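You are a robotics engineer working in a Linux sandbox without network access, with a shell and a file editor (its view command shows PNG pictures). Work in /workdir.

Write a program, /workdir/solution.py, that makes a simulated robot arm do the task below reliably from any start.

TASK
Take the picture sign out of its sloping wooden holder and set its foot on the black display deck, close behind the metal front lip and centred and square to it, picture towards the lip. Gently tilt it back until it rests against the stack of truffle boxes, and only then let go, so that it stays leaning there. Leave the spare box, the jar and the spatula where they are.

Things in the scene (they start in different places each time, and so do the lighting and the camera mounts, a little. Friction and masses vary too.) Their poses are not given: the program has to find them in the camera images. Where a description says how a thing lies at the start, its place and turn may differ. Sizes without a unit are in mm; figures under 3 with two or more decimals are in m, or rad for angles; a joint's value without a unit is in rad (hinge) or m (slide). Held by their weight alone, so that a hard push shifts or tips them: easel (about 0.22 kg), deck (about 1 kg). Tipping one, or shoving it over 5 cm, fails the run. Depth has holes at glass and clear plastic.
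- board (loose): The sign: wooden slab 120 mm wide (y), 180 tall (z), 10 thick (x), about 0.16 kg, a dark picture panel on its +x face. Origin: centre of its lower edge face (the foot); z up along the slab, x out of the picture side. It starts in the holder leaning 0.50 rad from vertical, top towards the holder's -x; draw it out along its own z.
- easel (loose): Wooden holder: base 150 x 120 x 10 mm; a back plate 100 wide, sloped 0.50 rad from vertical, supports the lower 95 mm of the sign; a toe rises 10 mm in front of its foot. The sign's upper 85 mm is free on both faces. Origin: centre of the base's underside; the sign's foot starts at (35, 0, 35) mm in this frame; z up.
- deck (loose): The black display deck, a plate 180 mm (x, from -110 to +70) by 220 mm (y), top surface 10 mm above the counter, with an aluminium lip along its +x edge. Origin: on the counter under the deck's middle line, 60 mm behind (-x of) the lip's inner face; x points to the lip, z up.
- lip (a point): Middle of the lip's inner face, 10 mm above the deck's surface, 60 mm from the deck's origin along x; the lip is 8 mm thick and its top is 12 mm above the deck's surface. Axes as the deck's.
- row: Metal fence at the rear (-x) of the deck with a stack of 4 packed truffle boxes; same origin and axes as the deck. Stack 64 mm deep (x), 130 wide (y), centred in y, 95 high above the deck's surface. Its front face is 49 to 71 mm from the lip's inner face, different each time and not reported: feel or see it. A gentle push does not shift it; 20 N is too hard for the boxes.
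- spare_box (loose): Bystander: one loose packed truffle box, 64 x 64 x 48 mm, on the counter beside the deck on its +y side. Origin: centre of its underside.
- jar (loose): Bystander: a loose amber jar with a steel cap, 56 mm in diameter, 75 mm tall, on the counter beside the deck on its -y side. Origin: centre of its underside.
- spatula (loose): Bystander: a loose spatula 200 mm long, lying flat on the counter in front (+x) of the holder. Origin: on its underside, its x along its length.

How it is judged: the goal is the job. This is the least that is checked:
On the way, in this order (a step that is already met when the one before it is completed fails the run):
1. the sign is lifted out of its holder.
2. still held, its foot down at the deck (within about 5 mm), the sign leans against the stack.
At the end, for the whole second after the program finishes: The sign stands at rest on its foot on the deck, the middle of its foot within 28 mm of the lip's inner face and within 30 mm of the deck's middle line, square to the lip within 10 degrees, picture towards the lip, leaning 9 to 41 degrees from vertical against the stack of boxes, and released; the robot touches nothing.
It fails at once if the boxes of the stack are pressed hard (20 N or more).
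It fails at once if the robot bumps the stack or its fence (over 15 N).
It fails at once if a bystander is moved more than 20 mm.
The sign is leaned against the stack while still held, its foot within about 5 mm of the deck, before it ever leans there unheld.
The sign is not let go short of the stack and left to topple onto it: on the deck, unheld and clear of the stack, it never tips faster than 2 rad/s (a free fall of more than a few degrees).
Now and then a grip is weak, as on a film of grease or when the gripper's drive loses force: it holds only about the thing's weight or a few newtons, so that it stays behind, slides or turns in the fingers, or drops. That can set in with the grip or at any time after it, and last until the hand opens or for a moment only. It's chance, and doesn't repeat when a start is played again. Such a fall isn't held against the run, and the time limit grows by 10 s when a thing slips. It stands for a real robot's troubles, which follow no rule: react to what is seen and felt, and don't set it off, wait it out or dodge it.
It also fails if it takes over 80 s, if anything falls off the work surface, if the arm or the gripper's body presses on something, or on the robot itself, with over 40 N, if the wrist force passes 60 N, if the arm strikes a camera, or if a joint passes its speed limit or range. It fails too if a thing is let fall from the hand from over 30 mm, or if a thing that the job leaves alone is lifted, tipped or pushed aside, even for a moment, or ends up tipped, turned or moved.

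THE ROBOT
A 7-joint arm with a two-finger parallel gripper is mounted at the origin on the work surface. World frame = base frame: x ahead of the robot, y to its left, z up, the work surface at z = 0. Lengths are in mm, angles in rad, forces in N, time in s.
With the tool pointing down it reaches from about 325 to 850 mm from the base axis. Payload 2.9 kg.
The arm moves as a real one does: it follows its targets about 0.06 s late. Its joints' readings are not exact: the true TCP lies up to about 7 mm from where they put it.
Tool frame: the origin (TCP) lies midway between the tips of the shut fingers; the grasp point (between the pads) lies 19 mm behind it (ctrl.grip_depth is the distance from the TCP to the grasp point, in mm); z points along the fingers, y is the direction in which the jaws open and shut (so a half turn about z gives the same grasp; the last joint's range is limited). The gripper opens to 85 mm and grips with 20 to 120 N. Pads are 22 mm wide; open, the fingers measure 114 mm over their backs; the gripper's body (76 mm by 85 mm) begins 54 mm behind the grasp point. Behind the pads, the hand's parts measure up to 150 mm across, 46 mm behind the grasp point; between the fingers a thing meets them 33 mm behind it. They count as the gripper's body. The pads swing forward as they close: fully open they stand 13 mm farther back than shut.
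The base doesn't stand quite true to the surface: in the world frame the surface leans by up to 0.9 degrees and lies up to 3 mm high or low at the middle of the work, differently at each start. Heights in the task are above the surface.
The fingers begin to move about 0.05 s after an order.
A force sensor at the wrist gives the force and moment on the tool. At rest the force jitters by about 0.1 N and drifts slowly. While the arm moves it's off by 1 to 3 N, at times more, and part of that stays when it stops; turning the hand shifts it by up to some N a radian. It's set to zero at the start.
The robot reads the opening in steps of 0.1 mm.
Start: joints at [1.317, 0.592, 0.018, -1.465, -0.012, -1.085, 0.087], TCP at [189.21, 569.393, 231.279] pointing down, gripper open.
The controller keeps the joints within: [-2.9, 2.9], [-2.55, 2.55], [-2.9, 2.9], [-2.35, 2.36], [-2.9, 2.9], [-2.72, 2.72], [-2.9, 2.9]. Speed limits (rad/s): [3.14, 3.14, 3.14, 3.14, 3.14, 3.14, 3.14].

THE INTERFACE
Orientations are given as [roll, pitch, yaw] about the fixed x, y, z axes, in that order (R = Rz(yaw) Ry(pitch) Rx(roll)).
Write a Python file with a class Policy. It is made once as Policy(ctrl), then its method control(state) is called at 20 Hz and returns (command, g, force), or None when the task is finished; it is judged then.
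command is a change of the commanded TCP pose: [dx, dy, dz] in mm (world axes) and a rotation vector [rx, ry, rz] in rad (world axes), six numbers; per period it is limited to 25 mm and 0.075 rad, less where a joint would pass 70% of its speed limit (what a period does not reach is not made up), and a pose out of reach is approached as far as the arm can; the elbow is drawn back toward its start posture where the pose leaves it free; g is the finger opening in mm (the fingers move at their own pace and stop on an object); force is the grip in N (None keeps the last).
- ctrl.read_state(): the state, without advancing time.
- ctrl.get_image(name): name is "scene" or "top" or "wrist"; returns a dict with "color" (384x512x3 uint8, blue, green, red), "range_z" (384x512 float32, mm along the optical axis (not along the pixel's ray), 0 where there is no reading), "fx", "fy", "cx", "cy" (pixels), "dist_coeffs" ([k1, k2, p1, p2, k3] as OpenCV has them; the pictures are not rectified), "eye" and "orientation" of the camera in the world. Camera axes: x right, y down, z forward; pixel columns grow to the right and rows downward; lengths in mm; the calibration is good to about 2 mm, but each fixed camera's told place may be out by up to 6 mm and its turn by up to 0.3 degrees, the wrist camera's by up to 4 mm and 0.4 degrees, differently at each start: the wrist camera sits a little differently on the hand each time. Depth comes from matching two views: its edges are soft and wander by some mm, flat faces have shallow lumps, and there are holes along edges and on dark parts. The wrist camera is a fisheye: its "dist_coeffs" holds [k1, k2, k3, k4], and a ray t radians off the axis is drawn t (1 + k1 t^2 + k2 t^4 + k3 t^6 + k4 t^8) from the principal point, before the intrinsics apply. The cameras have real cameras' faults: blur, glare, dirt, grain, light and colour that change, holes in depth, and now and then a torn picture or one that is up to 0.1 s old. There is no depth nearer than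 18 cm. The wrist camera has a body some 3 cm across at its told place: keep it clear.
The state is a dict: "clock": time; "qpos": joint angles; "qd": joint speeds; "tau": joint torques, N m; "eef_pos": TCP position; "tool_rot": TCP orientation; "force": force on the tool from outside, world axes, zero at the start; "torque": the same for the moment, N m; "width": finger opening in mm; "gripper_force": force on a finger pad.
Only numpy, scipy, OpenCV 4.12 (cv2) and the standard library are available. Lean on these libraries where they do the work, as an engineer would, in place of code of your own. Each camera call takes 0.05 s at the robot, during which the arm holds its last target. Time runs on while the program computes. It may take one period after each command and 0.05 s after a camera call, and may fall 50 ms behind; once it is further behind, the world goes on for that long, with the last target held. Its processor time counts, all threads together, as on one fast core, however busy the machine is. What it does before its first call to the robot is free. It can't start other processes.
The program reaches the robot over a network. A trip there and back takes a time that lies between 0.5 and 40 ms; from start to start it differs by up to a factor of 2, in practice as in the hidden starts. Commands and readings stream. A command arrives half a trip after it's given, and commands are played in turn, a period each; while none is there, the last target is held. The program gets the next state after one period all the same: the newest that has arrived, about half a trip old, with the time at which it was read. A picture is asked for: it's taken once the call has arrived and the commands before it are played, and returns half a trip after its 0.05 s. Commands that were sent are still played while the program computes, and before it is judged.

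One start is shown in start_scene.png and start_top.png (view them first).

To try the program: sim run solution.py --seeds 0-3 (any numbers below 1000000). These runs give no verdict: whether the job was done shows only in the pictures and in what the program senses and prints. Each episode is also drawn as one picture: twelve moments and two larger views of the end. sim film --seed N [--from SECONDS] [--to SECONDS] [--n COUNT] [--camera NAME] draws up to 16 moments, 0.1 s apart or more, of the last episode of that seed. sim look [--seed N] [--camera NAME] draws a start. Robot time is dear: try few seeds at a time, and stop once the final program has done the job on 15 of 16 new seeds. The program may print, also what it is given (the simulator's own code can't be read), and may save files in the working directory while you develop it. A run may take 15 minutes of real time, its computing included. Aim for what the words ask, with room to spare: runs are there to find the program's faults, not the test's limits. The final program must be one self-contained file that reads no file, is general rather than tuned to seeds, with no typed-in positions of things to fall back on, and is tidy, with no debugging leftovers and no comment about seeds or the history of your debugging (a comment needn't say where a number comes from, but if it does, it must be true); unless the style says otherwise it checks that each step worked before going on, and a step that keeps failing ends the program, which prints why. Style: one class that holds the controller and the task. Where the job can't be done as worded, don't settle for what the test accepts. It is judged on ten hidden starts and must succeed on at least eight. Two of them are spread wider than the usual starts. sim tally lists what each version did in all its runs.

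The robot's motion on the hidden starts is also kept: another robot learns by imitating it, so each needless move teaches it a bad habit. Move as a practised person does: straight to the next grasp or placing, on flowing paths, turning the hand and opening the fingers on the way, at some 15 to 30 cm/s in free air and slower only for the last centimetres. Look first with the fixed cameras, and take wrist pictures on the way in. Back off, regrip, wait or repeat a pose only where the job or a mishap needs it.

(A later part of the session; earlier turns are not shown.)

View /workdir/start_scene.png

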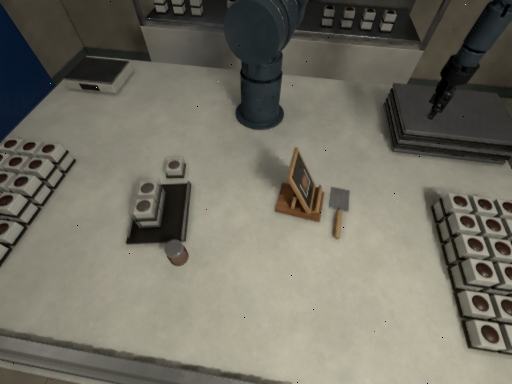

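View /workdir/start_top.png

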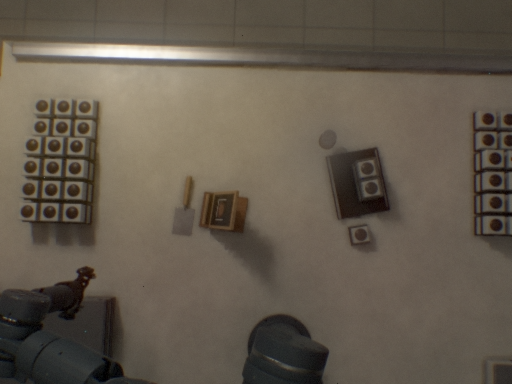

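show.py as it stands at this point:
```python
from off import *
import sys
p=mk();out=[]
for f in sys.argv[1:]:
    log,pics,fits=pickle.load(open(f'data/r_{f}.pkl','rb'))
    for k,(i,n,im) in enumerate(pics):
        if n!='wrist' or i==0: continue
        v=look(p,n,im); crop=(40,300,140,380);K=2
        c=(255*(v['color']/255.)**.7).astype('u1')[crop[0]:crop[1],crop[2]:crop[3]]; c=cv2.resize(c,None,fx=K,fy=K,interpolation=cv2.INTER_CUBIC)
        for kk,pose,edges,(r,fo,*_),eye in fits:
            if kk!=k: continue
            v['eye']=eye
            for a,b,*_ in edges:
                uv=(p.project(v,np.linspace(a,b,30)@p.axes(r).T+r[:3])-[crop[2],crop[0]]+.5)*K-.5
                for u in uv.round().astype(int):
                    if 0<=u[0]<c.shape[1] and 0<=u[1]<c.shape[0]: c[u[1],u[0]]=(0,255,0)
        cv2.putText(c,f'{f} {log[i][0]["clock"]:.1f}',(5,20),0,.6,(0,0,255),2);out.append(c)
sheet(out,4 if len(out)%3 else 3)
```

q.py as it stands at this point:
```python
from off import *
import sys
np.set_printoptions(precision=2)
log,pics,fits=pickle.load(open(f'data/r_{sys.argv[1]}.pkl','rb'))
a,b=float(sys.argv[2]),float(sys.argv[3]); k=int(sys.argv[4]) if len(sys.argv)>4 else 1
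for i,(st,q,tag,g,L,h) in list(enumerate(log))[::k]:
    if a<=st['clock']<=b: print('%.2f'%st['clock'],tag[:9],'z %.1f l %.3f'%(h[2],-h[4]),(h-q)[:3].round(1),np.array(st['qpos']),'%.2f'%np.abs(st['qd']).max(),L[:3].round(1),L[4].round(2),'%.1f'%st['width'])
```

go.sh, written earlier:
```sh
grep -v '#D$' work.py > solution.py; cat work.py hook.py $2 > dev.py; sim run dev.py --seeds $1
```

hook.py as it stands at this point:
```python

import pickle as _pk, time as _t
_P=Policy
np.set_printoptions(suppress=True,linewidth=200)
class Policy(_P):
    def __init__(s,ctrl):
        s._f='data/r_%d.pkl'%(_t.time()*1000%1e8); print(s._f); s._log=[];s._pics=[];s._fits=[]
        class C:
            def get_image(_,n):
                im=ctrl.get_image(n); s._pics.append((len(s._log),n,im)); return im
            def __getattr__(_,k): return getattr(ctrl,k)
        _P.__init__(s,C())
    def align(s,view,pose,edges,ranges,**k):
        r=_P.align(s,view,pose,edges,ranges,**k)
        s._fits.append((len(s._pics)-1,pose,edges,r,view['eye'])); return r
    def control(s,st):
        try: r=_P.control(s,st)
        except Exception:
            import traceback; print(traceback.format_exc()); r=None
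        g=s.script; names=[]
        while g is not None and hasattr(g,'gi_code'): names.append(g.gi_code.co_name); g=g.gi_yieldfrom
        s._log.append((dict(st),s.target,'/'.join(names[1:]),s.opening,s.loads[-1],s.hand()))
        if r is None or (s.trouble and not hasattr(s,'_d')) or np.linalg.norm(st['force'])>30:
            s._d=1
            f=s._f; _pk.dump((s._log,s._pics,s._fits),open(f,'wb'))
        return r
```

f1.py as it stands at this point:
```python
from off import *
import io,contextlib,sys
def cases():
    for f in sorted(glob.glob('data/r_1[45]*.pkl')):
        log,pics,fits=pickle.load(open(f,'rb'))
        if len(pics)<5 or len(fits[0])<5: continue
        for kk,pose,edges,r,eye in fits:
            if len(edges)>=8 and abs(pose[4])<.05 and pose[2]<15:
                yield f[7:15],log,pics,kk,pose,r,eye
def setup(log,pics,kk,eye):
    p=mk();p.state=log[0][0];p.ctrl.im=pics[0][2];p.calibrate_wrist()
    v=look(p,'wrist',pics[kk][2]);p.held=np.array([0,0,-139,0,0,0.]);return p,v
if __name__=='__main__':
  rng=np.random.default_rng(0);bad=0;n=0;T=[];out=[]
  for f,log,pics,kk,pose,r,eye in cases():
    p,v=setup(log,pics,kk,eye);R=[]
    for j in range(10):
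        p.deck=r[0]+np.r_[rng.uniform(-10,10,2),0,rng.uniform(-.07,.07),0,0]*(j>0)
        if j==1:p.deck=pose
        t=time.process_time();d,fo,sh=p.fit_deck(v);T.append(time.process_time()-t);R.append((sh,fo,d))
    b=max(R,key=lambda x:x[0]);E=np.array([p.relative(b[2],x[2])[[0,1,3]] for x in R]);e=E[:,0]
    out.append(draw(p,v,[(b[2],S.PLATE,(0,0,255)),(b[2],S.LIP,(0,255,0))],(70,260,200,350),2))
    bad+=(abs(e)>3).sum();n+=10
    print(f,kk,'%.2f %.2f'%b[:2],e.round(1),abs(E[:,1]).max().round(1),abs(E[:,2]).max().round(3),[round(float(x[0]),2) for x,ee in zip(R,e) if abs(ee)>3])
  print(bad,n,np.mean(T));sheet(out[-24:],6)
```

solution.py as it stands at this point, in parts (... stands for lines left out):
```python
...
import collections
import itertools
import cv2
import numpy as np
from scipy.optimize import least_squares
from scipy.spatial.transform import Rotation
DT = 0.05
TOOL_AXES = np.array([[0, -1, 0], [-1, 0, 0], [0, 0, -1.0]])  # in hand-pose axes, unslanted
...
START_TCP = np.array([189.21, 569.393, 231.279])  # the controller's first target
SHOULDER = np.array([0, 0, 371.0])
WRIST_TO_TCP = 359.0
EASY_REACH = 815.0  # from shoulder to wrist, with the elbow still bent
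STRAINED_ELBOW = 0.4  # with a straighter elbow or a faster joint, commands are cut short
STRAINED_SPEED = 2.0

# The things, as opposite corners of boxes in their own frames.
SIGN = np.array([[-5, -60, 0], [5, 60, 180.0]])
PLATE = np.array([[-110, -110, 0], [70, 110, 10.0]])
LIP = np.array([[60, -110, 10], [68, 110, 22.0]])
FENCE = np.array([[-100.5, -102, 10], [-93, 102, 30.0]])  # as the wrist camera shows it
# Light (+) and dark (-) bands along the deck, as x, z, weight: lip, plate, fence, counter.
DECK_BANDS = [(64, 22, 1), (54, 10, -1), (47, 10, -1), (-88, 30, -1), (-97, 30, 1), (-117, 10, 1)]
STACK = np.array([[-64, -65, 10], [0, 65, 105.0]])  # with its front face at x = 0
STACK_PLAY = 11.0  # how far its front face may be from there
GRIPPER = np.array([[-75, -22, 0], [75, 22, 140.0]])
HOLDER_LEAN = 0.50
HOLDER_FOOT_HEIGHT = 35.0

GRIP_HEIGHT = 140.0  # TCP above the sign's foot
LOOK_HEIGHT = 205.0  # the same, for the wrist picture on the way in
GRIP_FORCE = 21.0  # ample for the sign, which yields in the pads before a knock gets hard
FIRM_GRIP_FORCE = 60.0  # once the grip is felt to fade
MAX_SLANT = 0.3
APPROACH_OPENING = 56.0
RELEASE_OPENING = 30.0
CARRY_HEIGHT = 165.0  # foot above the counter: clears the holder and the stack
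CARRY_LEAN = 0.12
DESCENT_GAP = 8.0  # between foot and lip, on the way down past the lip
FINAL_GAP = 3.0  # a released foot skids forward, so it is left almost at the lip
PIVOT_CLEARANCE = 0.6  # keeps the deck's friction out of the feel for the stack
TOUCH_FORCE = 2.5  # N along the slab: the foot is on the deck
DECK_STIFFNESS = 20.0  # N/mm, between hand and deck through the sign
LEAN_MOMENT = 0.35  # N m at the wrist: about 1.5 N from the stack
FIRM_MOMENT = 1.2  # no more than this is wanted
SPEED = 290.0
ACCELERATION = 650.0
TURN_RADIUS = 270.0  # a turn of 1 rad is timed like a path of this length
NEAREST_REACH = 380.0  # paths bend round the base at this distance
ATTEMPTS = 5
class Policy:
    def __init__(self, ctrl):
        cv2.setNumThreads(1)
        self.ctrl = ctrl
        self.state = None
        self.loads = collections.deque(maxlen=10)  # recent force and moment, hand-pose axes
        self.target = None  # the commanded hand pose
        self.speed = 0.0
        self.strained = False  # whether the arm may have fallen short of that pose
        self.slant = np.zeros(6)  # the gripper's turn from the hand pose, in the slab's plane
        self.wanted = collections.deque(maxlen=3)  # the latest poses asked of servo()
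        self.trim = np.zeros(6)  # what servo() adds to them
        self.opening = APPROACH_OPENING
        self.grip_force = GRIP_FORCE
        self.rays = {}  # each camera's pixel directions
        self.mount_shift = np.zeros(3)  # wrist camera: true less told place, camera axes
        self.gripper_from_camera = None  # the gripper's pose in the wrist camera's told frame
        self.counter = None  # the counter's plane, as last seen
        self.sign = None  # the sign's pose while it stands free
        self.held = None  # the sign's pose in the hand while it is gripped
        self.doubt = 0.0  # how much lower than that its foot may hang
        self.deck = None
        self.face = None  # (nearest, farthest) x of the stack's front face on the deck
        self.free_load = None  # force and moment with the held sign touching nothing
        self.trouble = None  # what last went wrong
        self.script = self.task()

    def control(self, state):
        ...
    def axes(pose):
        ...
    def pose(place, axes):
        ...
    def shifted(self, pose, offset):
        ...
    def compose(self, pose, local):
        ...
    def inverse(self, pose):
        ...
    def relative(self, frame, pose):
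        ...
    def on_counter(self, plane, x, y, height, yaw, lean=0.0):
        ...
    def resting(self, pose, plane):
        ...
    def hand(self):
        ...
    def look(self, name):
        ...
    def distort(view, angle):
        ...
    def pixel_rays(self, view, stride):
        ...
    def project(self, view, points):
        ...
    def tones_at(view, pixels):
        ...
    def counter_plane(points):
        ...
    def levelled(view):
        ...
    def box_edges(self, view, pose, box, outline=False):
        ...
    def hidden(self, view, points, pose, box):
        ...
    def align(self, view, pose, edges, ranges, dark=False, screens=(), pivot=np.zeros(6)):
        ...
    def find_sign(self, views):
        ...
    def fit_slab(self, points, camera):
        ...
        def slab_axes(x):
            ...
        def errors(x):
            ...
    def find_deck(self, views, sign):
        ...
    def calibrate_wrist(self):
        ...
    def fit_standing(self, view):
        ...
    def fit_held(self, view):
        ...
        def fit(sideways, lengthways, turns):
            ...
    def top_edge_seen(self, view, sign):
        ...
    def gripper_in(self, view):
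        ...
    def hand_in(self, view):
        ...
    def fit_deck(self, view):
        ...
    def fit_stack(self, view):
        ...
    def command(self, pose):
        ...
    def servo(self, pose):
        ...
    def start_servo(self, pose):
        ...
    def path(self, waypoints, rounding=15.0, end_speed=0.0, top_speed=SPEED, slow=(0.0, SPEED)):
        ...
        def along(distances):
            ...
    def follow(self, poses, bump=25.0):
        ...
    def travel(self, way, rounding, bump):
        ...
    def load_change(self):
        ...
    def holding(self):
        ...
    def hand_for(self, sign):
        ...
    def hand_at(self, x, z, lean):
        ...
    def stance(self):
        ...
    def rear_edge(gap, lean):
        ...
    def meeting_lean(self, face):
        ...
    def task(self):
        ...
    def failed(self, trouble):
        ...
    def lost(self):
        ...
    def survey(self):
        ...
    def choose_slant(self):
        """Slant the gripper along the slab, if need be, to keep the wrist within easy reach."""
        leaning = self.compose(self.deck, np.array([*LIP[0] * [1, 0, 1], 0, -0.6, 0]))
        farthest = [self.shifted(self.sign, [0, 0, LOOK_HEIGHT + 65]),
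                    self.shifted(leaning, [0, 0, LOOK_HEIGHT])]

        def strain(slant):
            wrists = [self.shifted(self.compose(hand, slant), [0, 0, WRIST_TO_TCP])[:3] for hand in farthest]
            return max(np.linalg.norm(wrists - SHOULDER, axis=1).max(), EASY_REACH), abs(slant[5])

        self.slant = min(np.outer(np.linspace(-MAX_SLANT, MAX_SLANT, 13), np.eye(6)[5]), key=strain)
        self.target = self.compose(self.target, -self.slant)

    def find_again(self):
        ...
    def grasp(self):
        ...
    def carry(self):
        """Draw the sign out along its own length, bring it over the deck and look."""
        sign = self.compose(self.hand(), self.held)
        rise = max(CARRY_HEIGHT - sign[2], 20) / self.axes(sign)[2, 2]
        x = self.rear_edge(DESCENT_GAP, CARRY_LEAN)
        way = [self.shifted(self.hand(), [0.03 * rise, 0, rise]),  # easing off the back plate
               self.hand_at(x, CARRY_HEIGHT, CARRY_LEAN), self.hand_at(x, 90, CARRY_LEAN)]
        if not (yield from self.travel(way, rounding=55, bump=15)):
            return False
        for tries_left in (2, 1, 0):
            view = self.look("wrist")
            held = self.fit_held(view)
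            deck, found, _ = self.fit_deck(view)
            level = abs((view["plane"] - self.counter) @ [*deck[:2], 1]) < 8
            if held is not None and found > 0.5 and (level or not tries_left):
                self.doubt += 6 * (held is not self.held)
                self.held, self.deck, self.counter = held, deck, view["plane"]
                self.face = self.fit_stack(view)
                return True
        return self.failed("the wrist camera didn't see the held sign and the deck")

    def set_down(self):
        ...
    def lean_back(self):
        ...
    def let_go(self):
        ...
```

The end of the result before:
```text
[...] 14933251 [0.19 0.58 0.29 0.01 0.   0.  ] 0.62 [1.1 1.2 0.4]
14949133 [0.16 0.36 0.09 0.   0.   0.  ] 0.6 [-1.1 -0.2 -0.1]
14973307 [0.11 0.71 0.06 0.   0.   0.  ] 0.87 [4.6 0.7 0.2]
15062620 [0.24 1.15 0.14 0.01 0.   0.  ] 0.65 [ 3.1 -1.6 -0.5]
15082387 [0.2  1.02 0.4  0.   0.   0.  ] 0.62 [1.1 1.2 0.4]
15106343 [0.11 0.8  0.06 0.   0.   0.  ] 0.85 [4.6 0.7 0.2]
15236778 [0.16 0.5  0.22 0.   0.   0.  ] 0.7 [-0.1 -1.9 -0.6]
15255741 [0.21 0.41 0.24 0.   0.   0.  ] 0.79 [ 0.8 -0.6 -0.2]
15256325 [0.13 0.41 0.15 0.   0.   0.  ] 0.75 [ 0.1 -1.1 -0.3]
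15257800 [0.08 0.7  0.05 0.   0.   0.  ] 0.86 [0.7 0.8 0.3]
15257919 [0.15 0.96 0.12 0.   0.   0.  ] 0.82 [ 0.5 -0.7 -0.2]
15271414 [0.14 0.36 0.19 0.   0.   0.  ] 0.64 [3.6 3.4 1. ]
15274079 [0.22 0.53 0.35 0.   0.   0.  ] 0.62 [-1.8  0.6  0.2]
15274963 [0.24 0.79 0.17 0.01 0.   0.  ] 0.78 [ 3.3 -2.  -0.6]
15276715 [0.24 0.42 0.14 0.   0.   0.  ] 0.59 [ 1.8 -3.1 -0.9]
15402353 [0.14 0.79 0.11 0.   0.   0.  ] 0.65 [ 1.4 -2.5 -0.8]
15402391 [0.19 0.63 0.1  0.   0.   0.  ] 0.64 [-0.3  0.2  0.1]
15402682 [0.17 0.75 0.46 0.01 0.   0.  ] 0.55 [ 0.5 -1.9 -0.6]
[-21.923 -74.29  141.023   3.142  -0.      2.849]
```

```bash
cd /workdir && bash go.sh 100,101,103,107
```

```text
seed 100: ran (15.27 s, 0.14 s of it while the program computed)
  peaks (forces smoothed over 0.04 s; joint_speed as a share of its limit): {'wrist_N': 4.98, 'joint_speed': 0.46}
  printed:
    data/r_15854375.pkl
       slab 1792 [1164  628] [ 3.98 -3.55  1.79] 0.93
       size 115.0 179.0
       score 0.65
       slant -0.3 823.8368179917092
       behind [-3.47  5.44  2.61 -0.01 -0.01  0.01]
       sign [ 649.534 -196.835   33.212    1.788   -0.493    0.006] [ 0.916  3.531 -1.174 -0.001  0.007 -0.005] 0.7340425531914894
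       grip [  -1.584    1.198 -140.032   -0.003   -0.001   -0.001] [-0.9 -0.  -1.5  0.1  0.1 -0.1]
       behind [ 3.2   0.05 13.79 -0.   -0.01  0.  ]
       held change [-0.    -1.78  -4.114  0.     0.    -0.011] 0.7857142857142857 0.41243294 0.7857142857142857 0.4123843
       bands -15.0 [-0.02  0.82]
       deck [531.745 261.572  -0.188   1.177   0.001   0.002] [-1.228  8.23   0.468  0.017 -0.004 -0.006] 0.46153846153846156 4.968390174923019
       held change [-0.    -2.378 -4.106  0.     0.    -0.015] 0.7857142857142857 0.41775373 0.7857142857142857 0.4176763
       bands -14.0 [0.04 0.85]
       deck [531.377 261.347  -0.215   1.176   0.001   0.002] [-1.596  8.006  0.441  0.016 -0.004 -0.006] 0.4716981132075472 4.938656494693407
       held change [-0.    -1.78  -4.114  0.    -0.    -0.011] 0.7857142857142857 0.41561022 0.7857142857142857 0.41541106
       bands -14.0 [0.04 0.87]
       deck [531.359 261.506  -0.216   1.176   0.002   0.002] [-1.614  8.164  0.44   0.016 -0.004 -0.006] 0.4716981132075472 4.939019518838643
    At 8.9 s the wrist camera didn't see the held sign and the deck.
       behind [ 1.32 -1.47  5.97 -0.    0.    0.  ]
       held change [-0.    -1.78  -4.114  0.     0.    -0.011] 0.7857142857142857 0.41146088 0.7857142857142857 0.4113974
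       bands -14.0 [-0.01  0.88]
       deck [531.431 261.156  -0.235   1.182   0.001   0.002] [-1.542  7.815  0.421  0.022 -0.004 -0.005] 0.46153846153846156 4.917279732898639
       held change [ 0.    -2.378 -4.106  0.     0.    -0.015] 0.7857142857142857 0.41296983 0.7857142857142857 0.4129036
       bands -14.0 [0.05 0.91]
       deck [531.921 262.091  -0.3     1.179   0.002   0.002] [-1.052  8.749  0.356  0.019 -0.004 -0.006] 0.48 4.8617038600248454
       held change [-0.    -2.378 -4.106  0.     0.    -0.015] 0.7857142857142857 0.41285282 0.7857142857142857 0.41265348
       bands -15.0 [0.   0.91]
       deck [529.845 259.387  -0.321   1.208   0.001   0.002] [-3.128  6.046  0.335  0.047 -0.004 -0.006] 0.46153846153846156 4.810575727525501
    At 10.1 s the wrist camera didn't see the held sign and the deck.
       behind [ 1.94 -0.79  6.63 -0.   -0.    0.  ]
       held change [-0.    -1.783 -4.114  0.     0.    -0.011] 0.7619047619047619 0.41313103 0.7619047619047619 0.41298375
       bands -14.0 [0.01 0.89]
       deck [531.014 261.644  -0.249   1.185   0.001   0.002] [-1.959  8.303  0.407  0.024 -0.004 -0.005] 0.46153846153846156 4.90565629825347
       held change [-0.    -1.78  -4.114 -0.     0.    -0.011] 0.7857142857142857 0.41349864 0.7857142857142857 0.41329584
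       bands -14.0 [-0.01  0.9 ]
       deck [530.134 259.368  -0.273   1.208   0.001   0.002] [-2.839  6.027  0.383  0.047 -0.005 -0.005] 0.4716981132075472 4.859648419543092
       held change [-0.    -1.78  -4.114 -0.     0.    -0.011] 0.7857142857142857 0.41269088 0.7619047619047619 0.41247612
       bands -14.0 [-0.03  0.88]
       deck [529.973 259.589  -0.293   1.211   0.001   0.002] [-3.     6.248  0.363  0.05  -0.005 -0.005] 0.4716981132075472 4.840762545586152
    At 11.3 s the wrist camera didn't see the held sign and the deck.
       behind [ 1.82 -0.76  6.35 -0.   -0.    0.  ]
       held change [-0.    -1.78  -4.114  0.     0.    -0.011] 0.7619047619047619 0.41424012 0.7619047619047619 0.41435778
       bands -14.0 [0.  0.9]
       deck [530.84  261.553  -0.3     1.187   0.001   0.002] [-2.133  8.211  0.356  0.026 -0.004 -0.006] 0.46153846153846156 4.852894457690326
       held change [ 0.    -1.78  -4.114 -0.    -0.    -0.011] 0.7857142857142857 0.4146616 0.7857142857142857 0.41441372
       bands -14.0 [-0.03  0.91]
       deck [530.213 259.662  -0.287   1.201   0.001   0.002] [-2.76   6.32   0.369  0.04  -0.004 -0.005] 0.46153846153846156 4.848386198162749
       held change [-0.    -1.78  -4.114  0.     0.    -0.011] 0.7619047619047619 0.413753 0.7619047619047619 0.41350138
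       bands -15.0 [0.01 0.89]
       deck [529.739 259.106  -0.335   1.211   0.001   0.002] [-3.234  5.765  0.321  0.05  -0.004 -0.006] 0.46153846153846156 4.7943438880682905
    At 12.5 s the wrist camera didn't see the held sign and the deck.
       behind [ 1.73 -0.74  6.31 -0.   -0.    0.  ]
       held change [ 0.    -1.78  -4.114  0.     0.    -0.011] 0.7857142857142857 0.41452512 0.7857142857142857 0.4144509
       bands -14.0 [0.01 0.9 ]
       deck [530.729 261.277  -0.223   1.189   0.001   0.002] [-2.244  7.935  0.434  0.028 -0.005 -0.005] 0.46153846153846156 4.928129164114846
       held change [ 0.    -1.78  -4.114 -0.     0.    -0.011] 0.7857142857142857 0.4165007 0.7857142857142857 0.41636413
       bands -14.0 [-0.04  0.9 ]
       deck [530.319 259.953  -0.294   1.2     0.002   0.002] [-2.654  6.611  0.362  0.039 -0.004 -0.005] 0.4716981132075472 4.844063994175148
       held change [ 0.    -1.78  -4.114 -0.     0.    -0.011] 0.7619047619047619 0.41201 0.7857142857142857 0.41154912
       bands -15.0 [0.  0.9]
       deck [529.845 259.387  -0.32    1.209   0.001   0.002] [-3.128  6.045  0.336  0.048 -0.004 -0.005] 0.46153846153846156 4.811764482900138
    At 13.7 s the wrist camera didn't see the held sign and the deck.
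    Stopped: 5 attempts failed; in the last, the wrist camera didn't see the held sign and the deck
seed 101: ran (13.46 s)
  peaks (forces smoothed over 0.04 s; joint_speed as a share of its limit): {'wrist_N': 6.26, 'joint_speed': 0.21}
  printed:
    data/r_15854375.pkl
       slab 1273 [833 440] [ 2.59 -2.34  1.4 ] 0.95
       size 113.0 180.0
       score 0.65
       slant 0.0 815.0
       behind [-3.02 -4.87 11.54 -0.01  0.   -0.01]
       sign [650.803 235.852  35.728   1.421  -0.494  -0.027] [ 0.161  1.587 -0.387  0.008  0.001 -0.009] 0.5096153846153846
       grip [   0.615   -0.871 -137.932    0.003    0.001   -0.003] [ 4.4 -0.1  4.6  0.1 -1.6  0.1]
       behind [ 1.28 -0.82  7.41  0.   -0.   -0.  ]
       held change [ 0.     1.802 -1.495  0.     0.     0.011] 0.7049180327868853 0.3021386 0.7049180327868853 0.30215216
       bands -13.0 [-3.15  1.18]
       deck [ 600.027 -238.414    3.67     1.59     0.012   -0.019] [ 6.056 -3.386 -0.201 -0.032  0.003 -0.005] 0.8727272727272727 -0.5489256693565927
       touch -0.41 [41.99  9.83  0.24] [ 0.9  0.6  3.4  0.2 -0.3  0. ] [ -0.8 -10.8]
       stack 0.054 0.0 [53.047 -0.022 13.88  -0.001 -0.528  0.   ] 0.8822669725379448
       seated 0 5 0.7 back [0.  0.1 0.3 0.5 0.8 1.3 0.9 0.6 0.7 0.7] Fx 5.0
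       warmth [0.6  0.47 0.46 0.46 0.43 0.25] 0.2089704
    Done: the sign leans against the stack.
seed 103: ran (13.16 s)
  peaks (forces smoothed over 0.04 s; joint_speed as a share of its limit): {'wrist_N': 7.03, 'joint_speed': 0.28}
  printed:
    data/r_15854533.pkl
       slab 1204 [612 592] [-6.3   9.29  1.6 ] 0.92
       size 109.0 185.0
       score 0.65
       slant 0.0 815.0
       behind [-2.12 -0.6  12.1  -0.01  0.   -0.01]
       sign [432.075 124.819  31.383   1.633  -0.495  -0.011] [-1.222 -3.108 -0.893  0.027  0.007 -0.002] 0.6764705882352942
       grip [  -0.384   -1.545 -138.522    0.003    0.003   -0.004] [ 3.8  0.1  4.  -0.  -1.2  0. ]
       behind [-0.1   2.25 11.63 -0.    0.01 -0.  ]
       held change [ 0.     0.592 -2.251  0.     0.     0.004] 0.8333333333333334 0.32040688 0.8 0.32001543
       bands 0.0 [1.8  2.82]
       deck [ 476.295 -231.047   -2.251    1.76     0.007   -0.009] [ 4.091 -0.851  1.161  0.049  0.009 -0.001] 0.9345794392523364 -0.5166353937632018
       touch -0.12 [42.36  9.77  0.2 ] [ 1.3 -0.   4.7  0.  -0.4 -0. ] [ 3.7 -6.3]
       stack 0.076 0.0 [52.84   0.395 17.817  0.001 -0.511  0.001] 0.7478503914273489
       seated 0 5 0.6 back [0.  0.2 0.4 0.6 1.1 1.4 0.9 0.8 1.1 1.2] Fx 5.4
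       warmth [0.43 0.53 0.57 0.58 0.56 0.38] 0.08073695
    Done: the sign leans against the stack.
seed 107: ran (16.56 s)
  peaks (forces smoothed over 0.04 s; joint_speed as a share of its limit): {'wrist_N': 10.32, 'joint_speed': 0.42}
  printed:
    data/r_15854438.pkl
       slab 1671 [1036  635] [ 3.12 -1.55  1.81] 0.93
       size 110.0 179.0
       score 0.77
       slant -0.3 844.5502409564854
       behind [ 1.04  2.13  2.13 -0.   -0.01  0.01]
       sign [ 552.248 -316.169   35.706    1.857   -0.491   -0.003] [-4.336  5.846  2.094  0.045  0.002 -0.009] 0.8064516129032258
       grip [   0.029   -0.846 -140.526    0.001    0.001    0.   ] [ 0.7 -0.5  1.  -0.1 -0.3 -0. ]
       behind [ 0.14 -1.49 11.57 -0.   -0.   -0.  ]
       held change [ 0.    -0.594 -2.624 -0.     0.    -0.004] 0.7777777777777778 0.42539597 0.7777777777777778 0.42528433
       bands -1.0 [0.58 1.41]
       deck [585.543 344.159  -1.223   1.688   0.001  -0.007] [-1.737 14.345  5.455 -0.019 -0.007 -0.011] 1.0 3.0211585979838724
       touch -0.37 [41.18  9.77  0.12] [ 0.3  1.4  4.6  0.1 -0.1  0. ] [11.9  1.9]
       stack 0.054 0.0 [52.667 -0.055 12.788 -0.    -0.412  0.   ] 0.786191829842597
       seated 0 5 0.9 back [0.  0.  0.2 0.4 0.8 1.2 0.1 0.  0.1 0.1] Fx 3.8
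       warmth [ 0.37  0.42  0.42  0.42  0.22 -0.09] -0.16379894
    Done: the sign leans against the stack.
seed 100 drawn, picture: /workdir/pics/film_101_100.png
seed 101 drawn, picture: /workdir/pics/film_101_101.png
seed 103 drawn, picture: /workdir/pics/film_101_103.png
seed 107 drawn, picture: /workdir/pics/film_101_107.png
4 run
```

```bash
cd /workdir && sed -i "s/(_t.time()\*1000%1e8)/(_t.time()*1e5%1e8+1e8)/" hook.py && python3 -c "
import pickle;l,p,f=pickle.load(open('data/r_15854375.pkl','rb'));print(len(p))
l2,p2,f2=l,p[:6],[x for x in f if x[0]<6]
pickle.dump((l2,p2,f2),open('data/r_t.pkl','wb'))"; python3 show.py t 15854438
```

View /workdir/pics/d.png

```text
19
```

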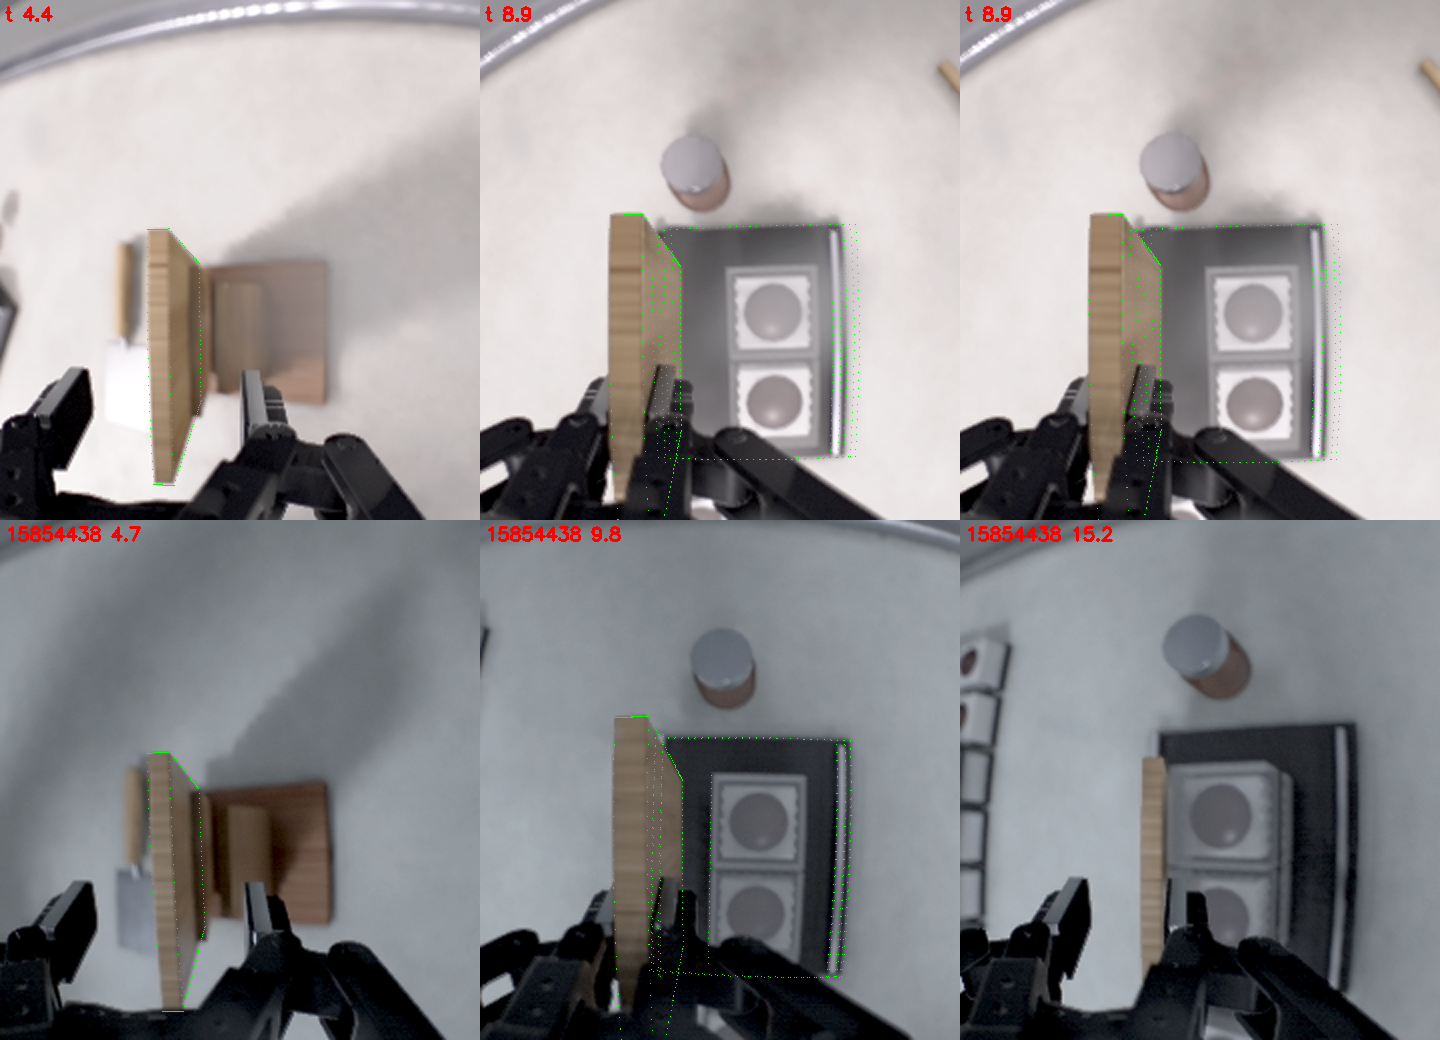

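```bash
cd /workdir && python3 - <<'E'
s=open('work.py').read()
def rep(a,b,n=1):
    global s
    assert s.count(a)==n,a
    s=s.replace(a,b)
rep('''# Light (+) and dark (-) bands along the deck, as x, z, weight: lip, plate, fence, counter.
DECK_BANDS = [(64, 22, 1), (54, 10, -1), (47, 10, -1), (-88, 30, -1), (-97, 30, 1), (-117, 10, 1)]
''','''# Bands along the deck, as (x, z, lightness): light metal and counter, dark plate.
DECK_BANDS = [(64, 22, 2), (54, 10, -1), (47, 10, -1),
              (-84, 30, -1), (-89, 30, -1), (-97, 30, 2), (-107, 10, -1), (-117, 10, 1)]
''')
rep('''        self.wanted = collections''','''        self.carry_lean = CARRY_LEAN
        self.wanted = collections''')
rep('''        self.target = self.compose(self.target, -self.slant)
''','''        self.target = self.compose(self.target, -self.slant)
        self.carry_lean += 0.7 * abs(self.slant[5])  # or the sign would hide the lip from the camera
''')
rep('''        x = self.rear_edge(DESCENT_GAP, CARRY_LEAN)
''','''        x = self.rear_edge(DESCENT_GAP, self.carry_lean)
''')
rep('''               self.hand_at(x, CARRY_HEIGHT, CARRY_LEAN), self.hand_at(x, 90, CARRY_LEAN)]
''','''               *(self.hand_at(x, z, self.carry_lean) for z in (CARRY_HEIGHT, 90))]
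''')
rep('''        return self.failed("the wrist camera didn't see the held''','''        self.carry_lean = min(self.carry_lean + 0.1, 0.45)  # for another angle next time
        return self.failed("the wrist camera didn't see the held''')
open('work.py','w').write(s)
s=open('f1.py').read()
s=s.replace("if len(edges)>=8 and abs(pose[4])<.05 and pose[2]<15:","if len(edges)>=8 and abs(pose[4])<.05 and pose[2]<15 and (f,kk) not in done and not done.add((f,kk)):").replace("def cases():","def cases():\n    done=set()")
s=s.replace("p.held=np.array([0,0,-139,0,0,0.]);","p.held=np.array([0,0,-139,0,0,0.]);p.slant[5]=p.relative(log[-1][5],p.pose(log[-1][0]['eef_pos'],Rot.from_euler('xyz',log[-1][0]['tool_rot']).as_matrix()@S.TOOL_AXES.T))[5];")
open('f1.py','w').write(s)
E
python3 f1.py > o.txt; grep -v bands o.txt | cut -c1-120 | tail -20; grep bands o.txt | awk '{print $2}' | sort -n | uniq -c;  grep -E "bands -?[012]\.0" o.txt | tr -d '[]' | awk '{print $3; print $4}' | sort -n | head -5;  bash go.sh 100,107
```

```text
15402682 4 0.52 0.91 [-0.1 -0.1 -0.1 -0.  -0.  -0.  -0.  -0.1 -0.  -0. ] 0.3 0.001 []
15402682 5 0.56 0.92 [ 0.1  0.4  0.   0.2  0.4 -0.3 -0.2 -0.  -0.   0.2] 0.4 0.004 []
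15854375 4 0.54 1.00 [-1.2  0.  -1.  -1.1 -1.2 -1.1 -1.2 -1.1 -1.2 -0.8] 0.5 0.009 []
15854375 5 0.54 1.00 [-0.9  0.  -1.2 -1.  -0.9 -1.3 -1.  -0.4 -0.8 -1. ] 0.6 0.014 []
15854375 6 0.54 1.00 [-0.7  0.  -0.4 -1.1 -0.9 -1.1 -1.1 -0.7 -1.  -0.5] 0.6 0.011 []
15854375 7 0.54 1.00 [-0.6 -0.  -0.1 -0.5 -0.5 -0.6 -0.1 -0.8 -0.7 -0.7] 0.3 0.006 []
15854375 8 0.53 1.00 [-0.9  0.  -0.9 -1.1 -0.8 -0.6 -1.  -1.1 -0.5 -0.5] 0.1 0.012 []
15854375 9 0.54 1.00 [ 0.6 -0.   0.8  0.6  1.1  1.   0.6  0.6  1.1  0.6] 0.7 0.01 []
15854375 10 0.54 1.00 [-0.6 -0.  -0.2 -0.5 -0.6 -0.2 -0.4 -0.  -0.6 -0.6] 0.2 0.004 []
15854375 11 0.55 1.00 [0.4 0.  0.4 0.8 0.4 0.6 0.5 0.5 0.5 0.5] 0.3 0.007 []
15854375 12 0.54 1.00 [0.7 0.  0.8 1.  0.9 0.8 0.7 0.7 0.8 0.8] 0.6 0.007 []
15854375 13 0.55 1.00 [-0.4 -0.  -0.1 -0.4 -0.4 -0.2 -0.4 -0.4 -0.1 -0.5] 0.1 0.003 []
15854375 14 0.54 1.00 [ 0.1 -0.   0.3  0.2  0.3  0.8  0.2  0.2  0.1  0.3] 0.4 0.006 []
15854375 15 0.54 1.00 [0.6 0.  0.6 0.4 0.7 0.7 0.6 0.5 0.6 0.8] 0.5 0.009 []
15854375 16 0.55 1.00 [-0.6 -0.  -0.5 -0.5 -0.5 -0.6 -0.6 -0.5 -0.7 -0.5] 0.1 0.006 []
15854375 17 0.54 1.00 [ 0.5 -0.   0.6  0.8  0.5  0.8  0.5  0.9  0.5  0.8] 0.4 0.008 []
15854375 18 0.55 1.00 [0.6 0.  0.7 0.5 0.6 0.4 0.5 0.9 1.  0.7] 0.5 0.009 []
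15854438 4 0.64 1.00 [-0.  -0.5 -0.  -0.  -0.2 -0.1 -0.2  0.2  0.   0.1] 0.5 0.006 []
15854533 4 0.53 0.94 [ 0.1  0.1  0.   0.  -0.  -0.2 -0.6 -0.1  0.1  0. ] 0.2 0.002 []
0 720 0.034758853362499995
      1 -15.0
     16 -14.0
      6 -13.0
     81 -1.0
    612 0.0
      4 1.0
0.65
0.71
0.71
0.72
0.74
seed 100: ran (15.56 s)
  peaks (forces smoothed over 0.04 s; joint_speed as a share of its limit): {'wrist_N': 4.7, 'joint_speed': 0.51}
  printed:
    data/r_195508690.pkl
       slab 1792 [1164  628] [ 3.98 -3.55  1.79] 0.93
       size 115.0 179.0
       score 0.65
       slant -0.3 823.8368179917092
       behind [-3.47  5.44  2.61 -0.01 -0.01  0.01]
       sign [ 649.534 -196.835   33.212    1.788   -0.493    0.006] [ 0.916  3.531 -1.174 -0.001  0.007 -0.005] 0.7340425531914894
       grip [  -1.584    1.198 -140.032   -0.003   -0.001   -0.001] [-0.9 -0.  -1.5  0.1  0.1 -0.1]
       behind [ 8.37  0.84 13.49  0.   -0.01 -0.  ]
       held change [-0.     1.56  -3.369  0.     0.     0.008] 0.7857142857142857 0.4373713 0.7857142857142857 0.43724084
       bands 1.0 [3.54 1.68]
       deck [535.625 272.719   0.04    1.181   0.002   0.002] [ 2.652 19.378  0.696  0.021 -0.004 -0.006] 1.0 5.303468702141908
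       touch -0.52 [42.06  9.74  0.25] [ 0.5  1.3  5.1  0.1 -0.   0. ] [ -1.9 -11.9]
       stack 0.039 0.0 [53.027 -0.044 13.971 -0.    -0.523 -0.   ] 0.9287150600867466
       seated 0 5 1.1 back [0.1 0.3 0.4 0.5 1.1 1.  0.7 0.9 0.8 0.8] Fx 4.2
       warmth [0.57 0.61 0.63 0.59 0.31 0.08] 0.053338952
    Done: the sign leans against the stack.
seed 107: ran (16.76 s)
  peaks (forces smoothed over 0.04 s; joint_speed as a share of its limit): {'wrist_N': 5.1, 'joint_speed': 0.42}
  printed:
    data/r_195504589.pkl
       slab 1671 [1036  635] [ 3.12 -1.55  1.81] 0.93
       size 110.0 179.0
       score 0.77
       slant -0.3 844.5502409564854
       behind [ 1.04  2.13  2.13 -0.   -0.01  0.01]
       sign [ 552.248 -316.169   35.706    1.857   -0.491   -0.003] [-4.336  5.846  2.094  0.045  0.002 -0.009] 0.8064516129032258
       grip [   0.029   -0.846 -140.526    0.001    0.001    0.   ] [ 0.7 -0.5  1.  -0.1 -0.3 -0. ]
       behind [ 3.39 -1.54 13.51  0.   -0.   -0.01]
       held change [-0.     6.66  -0.99  -0.     0.     0.038] 0.7777777777777778 0.43304393 0.7777777777777778 0.43447146
       bands 1.0 [5.11 4.  ]
       deck [586.268 343.946  -1.166   1.68    0.003  -0.008] [-1.013 14.132  5.512 -0.028 -0.005 -0.013] 0.9848484848484849 3.072391381353655
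       touch -0.38 [41.88  9.78  0.12] [-0.   0.7  4.5  0.  -0.  -0. ] [11.8  1.8]
       stack 0.057 0.0 [52.921 -0.071 12.916 -0.    -0.418 -0.   ] 0.887270786933847
       seated 0 5 0.9 back [0.  0.2 0.4 0.6 1.3 1.3 0.3 0.4 0.1 0. ] Fx 4.9
       warmth [ 0.36  0.4   0.41  0.4   0.29 -0.05] -0.1641508
    Done: the sign leans against the stack.
seed 100 drawn, picture: /workdir/pics/film_103_100.png
seed 107 drawn, picture: /workdir/pics/film_103_107.png
2 run
```

View /workdir/pics/film_103_100.png

```bash
cd /workdir && python3 show.py 195508690 195504589; python3 q.py 195504589 13.5 17
```

View /workdir/pics/d.png

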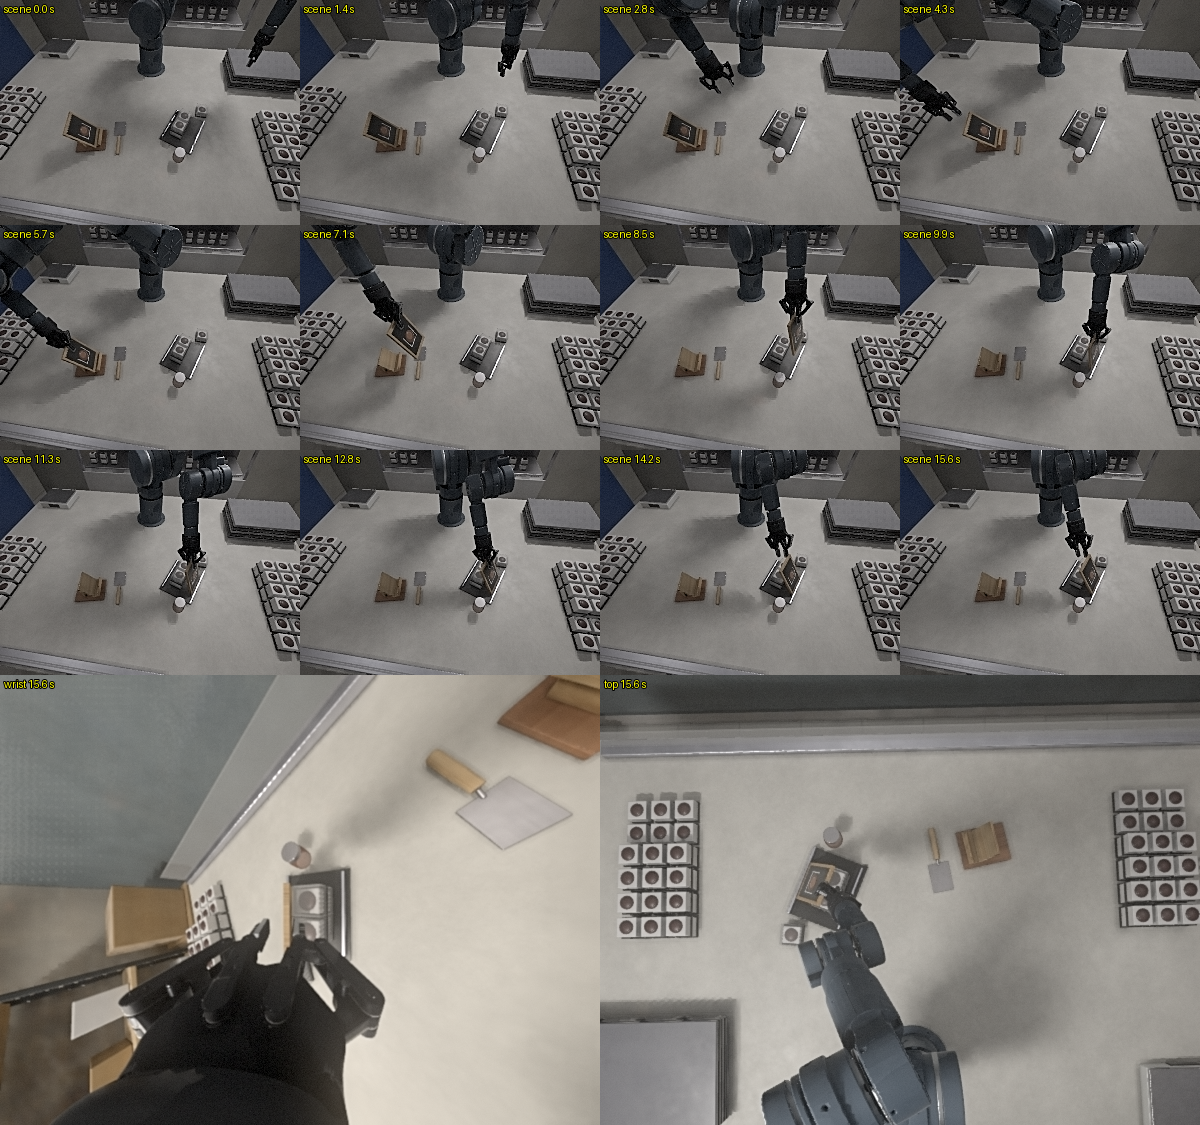

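```text
13.51 lean_back z 142.3 l 0.358 [-0.   1.   0.4] [ 0.37  0.61  0.19 -1.78  0.27 -0.35  0.21] 0.16 [-0.4  2.  -2.5] 0.46 9.8
13.56 lean_back z 142.2 l 0.362 [-0.   1.   0.4] [ 0.36  0.6   0.19 -1.78  0.27 -0.35  0.2 ] 0.16 [-0.1  1.8 -2.3] 0.46 9.8
13.61 lean_back z 142.0 l 0.366 [-0.   0.9  0.4] [ 0.35  0.6   0.2  -1.78  0.28 -0.35  0.19] 0.16 [-0.2  1.9 -2.8] 0.47 9.8
13.66 lean_back z 141.8 l 0.370 [-0.   0.9  0.4] [ 0.35  0.6   0.2  -1.79  0.29 -0.35  0.18] 0.16 [-1.4  1.6 -2.2] 0.47 9.8
13.71 lean_back z 141.6 l 0.373 [-0.   1.   0.4] [ 0.34  0.6   0.21 -1.79  0.29 -0.34  0.18] 0.16 [-0.9  2.2 -2.7] 0.47 9.8
13.76 lean_back z 141.4 l 0.377 [-0.1  1.   0.4] [ 0.33  0.6   0.21 -1.79  0.3  -0.34  0.17] 0.16 [-0.9  1.7 -2.4] 0.47 9.8
13.81 lean_back z 141.3 l 0.381 [-0.1  1.   0.4] [ 0.32  0.6   0.22 -1.79  0.31 -0.34  0.16] 0.17 [-0.6  1.5 -2.3] 0.48 9.8
13.86 lean_back z 141.1 l 0.384 [-0.1  1.   0.4] [ 0.32  0.6   0.22 -1.8   0.31 -0.34  0.15] 0.16 [-0.8  1.5 -2.5] 0.49 9.8
13.91 lean_back z 140.9 l 0.388 [-0.   0.9  0.4] [ 0.31  0.6   0.23 -1.8   0.32 -0.34  0.14] 0.17 [-1.3  1.8 -2.7] 0.47 9.8
13.96 lean_back z 140.7 l 0.392 [-0.   0.9  0.4] [ 0.3   0.6   0.23 -1.8   0.32 -0.34  0.14] 0.17 [-0.6  1.8 -2.7] 0.49 9.8
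14.01 lean_back z 140.6 l 0.396 [-0.   0.9  0.5] [ 0.3   0.6   0.24 -1.8   0.33 -0.34  0.13] 0.17 [-0.9  1.9 -3. ] 0.49 9.8
14.06 lean_back z 140.4 l 0.399 [-0.   0.9  0.4] [ 0.29  0.6   0.25 -1.8   0.34 -0.34  0.12] 0.18 [-1.   1.4 -3.2] 0.51 9.8
14.11 lean_back z 140.2 l 0.403 [-0.   0.9  0.4] [ 0.28  0.6   0.25 -1.81  0.34 -0.34  0.11] 0.16 [-1.5  1.6 -2.9] 0.5 9.8
14.16 lean_back z 140.0 l 0.407 [-0.   1.   0.5] [ 0.27  0.6   0.26 -1.81  0.35 -0.33  0.1 ] 0.16 [ 0.2  1.9 -2.4] 0.31 9.8
14.21 lean_back z 139.9 l 0.411 [-0.   1.4  0.6] [ 0.27  0.59  0.26 -1.81  0.36 -0.33  0.09] 0.17 [ 1.2  1.8 -2.7] 0.13 9.8
14.26 lean_back z 139.8 l 0.415 [0.  1.2 0.6] [ 0.26  0.59  0.27 -1.81  0.36 -0.33  0.08] 0.17 [ 1.9  2.  -2.4] -0.07 9.8
14.31 lean_back z 139.7 l 0.419 [0.1 0.8 0.4] [ 0.25  0.59  0.27 -1.81  0.37 -0.33  0.08] 0.11 [ 4.7  3.1 -1.7] -0.8 9.8
14.36 lean_back z 139.7 l 0.420 [0. 0. 0.] [ 0.25  0.59  0.27 -1.81  0.37 -0.33  0.07] 0.05 [ 4.3  2.5 -1.5] -0.81 9.8
14.41 lean_back z 139.8 l 0.420 [-0.3  0.4  0.1] [ 0.25  0.59  0.27 -1.81  0.37 -0.33  0.07] 0.04 [ 0.5  1.7 -2.9] 0.18 9.8
14.46 lean_back z 139.6 l 0.421 [-0.4  0.2 -0. ] [ 0.25  0.59  0.27 -1.81  0.38 -0.33  0.07] 0.07 [ 0.8  1.9 -2.5] 0.12 9.8
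14.51 lean_back z 139.5 l 0.422 [-0.5  0.3 -0.1] [ 0.25  0.59  0.27 -1.81  0.38 -0.33  0.07] 0.04 [-0.2  0.8 -2.6] 0.37 9.8
14.56 let_go z 139.5 l 0.423 [-1.   0.6 -0.2] [ 0.25  0.59  0.27 -1.81  0.38 -0.33  0.07] 0.03 [ 0.4  1.7 -3.3] 0.47 9.8
14.61 let_go z 139.5 l 0.423 [-0.7 -0.  -0.2] [ 0.25  0.59  0.27 -1.81  0.38 -0.33  0.07] 0.06 [ 3.2  1.4 -4.2] -0.43 9.8
14.66 let_go z 139.6 l 0.422 [ 0.  -1.6 -0. ] [ 0.25  0.59  0.27 -1.81  0.38 -0.33  0.06] 0.05 [ 0.7  1.5 -1.5] 0.31 15.7
14.71 let_go/fo z 139.6 l 0.420 [ 0.5 -2.7 -1.8] [ 0.25  0.59  0.27 -1.81  0.38 -0.33  0.06] 0.05 [-0.3  0.9 -0.9] 0.37 23.0
14.76 let_go/fo z 139.3 l 0.420 [ 0.1 -2.3 -3.7] [ 0.25  0.59  0.26 -1.81  0.39 -0.33  0.06] 0.04 [-0.2  1.6 -1. ] 0.36 29.4
14.81 let_go/fo z 139.7 l 0.420 [ 0.2 -0.5 -6.4] [ 0.25  0.59  0.26 -1.81  0.39 -0.33  0.06] 0.04 [ 0.5  2.2 -1.8] 0.31 29.9
14.86 let_go/fo z 140.7 l 0.420 [  0.6   1.6 -10.2] [ 0.25  0.59  0.26 -1.81  0.39 -0.34  0.06] 0.14 [ 0.1  1.  -2. ] 0.29 29.9
14.91 let_go/fo z 142.4 l 0.420 [ -0.6   3.5 -14.8] [ 0.25  0.59  0.26 -1.81  0.39 -0.34  0.06] 0.23 [-0.4  1.9 -2.6] 0.36 29.9
14.96 let_go/fo z 146.2 l 0.420 [ -2.    6.1 -18.6] [ 0.25  0.58  0.26 -1.81  0.39 -0.36  0.06] 0.28 [ 0.3  1.6 -2.6] 0.36 29.9
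15.01 let_go/fo z 152.5 l 0.420 [ -3.4   9.5 -21.3] [ 0.25  0.57  0.25 -1.8   0.39 -0.37  0.06] 0.33 [ 0.6  0.  -3. ] 0.35 29.9
15.06 let_go/fo z 161.0 l 0.421 [ -4.1  12.3 -21.8] [ 0.25  0.56  0.25 -1.8   0.39 -0.39  0.06] 0.37 [ 2.5  1.4 -2.1] 0.27 29.9
15.11 let_go/fo z 170.8 l 0.422 [ -3.8  12.5 -19.6] [ 0.25  0.54  0.25 -1.8   0.39 -0.41  0.05] 0.41 [ 1.1  2.  -1.6] 0.3 29.9
15.16 let_go/fo z 181.2 l 0.422 [ -3.   11.  -15.4] [ 0.24  0.52  0.25 -1.79  0.39 -0.43  0.05] 0.40 [-0.5  1.8  0.2] 0.33 29.9
15.21 let_go/fo z 191.2 l 0.422 [ -1.9   9.3 -10.3] [ 0.24  0.51  0.24 -1.79  0.39 -0.45  0.05] 0.34 [-0.8  0.7 -1.3] 0.31 29.9
15.26 let_go/fo z 199.3 l 0.422 [-1.1  7.7 -5.2] [ 0.23  0.49  0.24 -1.79  0.39 -0.46  0.05] 0.27 [-0.3  0.8 -1. ] 0.3 29.9
15.31 let_go/fo z 205.1 l 0.422 [-0.7  6.2 -1.1] [ 0.23  0.49  0.24 -1.78  0.39 -0.48  0.05] 0.21 [-0.   1.2  0.3] 0.3 29.9
15.36 let_go/fo z 208.5 l 0.423 [-0.5  5.1  0.6] [ 0.23  0.48  0.23 -1.78  0.39 -0.49  0.05] 0.14 [ 0.6  2.1 -0.3] 0.31 29.9
15.41  z 209.5 l 0.423 [-0.4  3.6  1.6] [ 0.23  0.48  0.23 -1.78  0.4  -0.49  0.05] 0.09 [ 0.1  1.4 -0.4] 0.3 29.9
```

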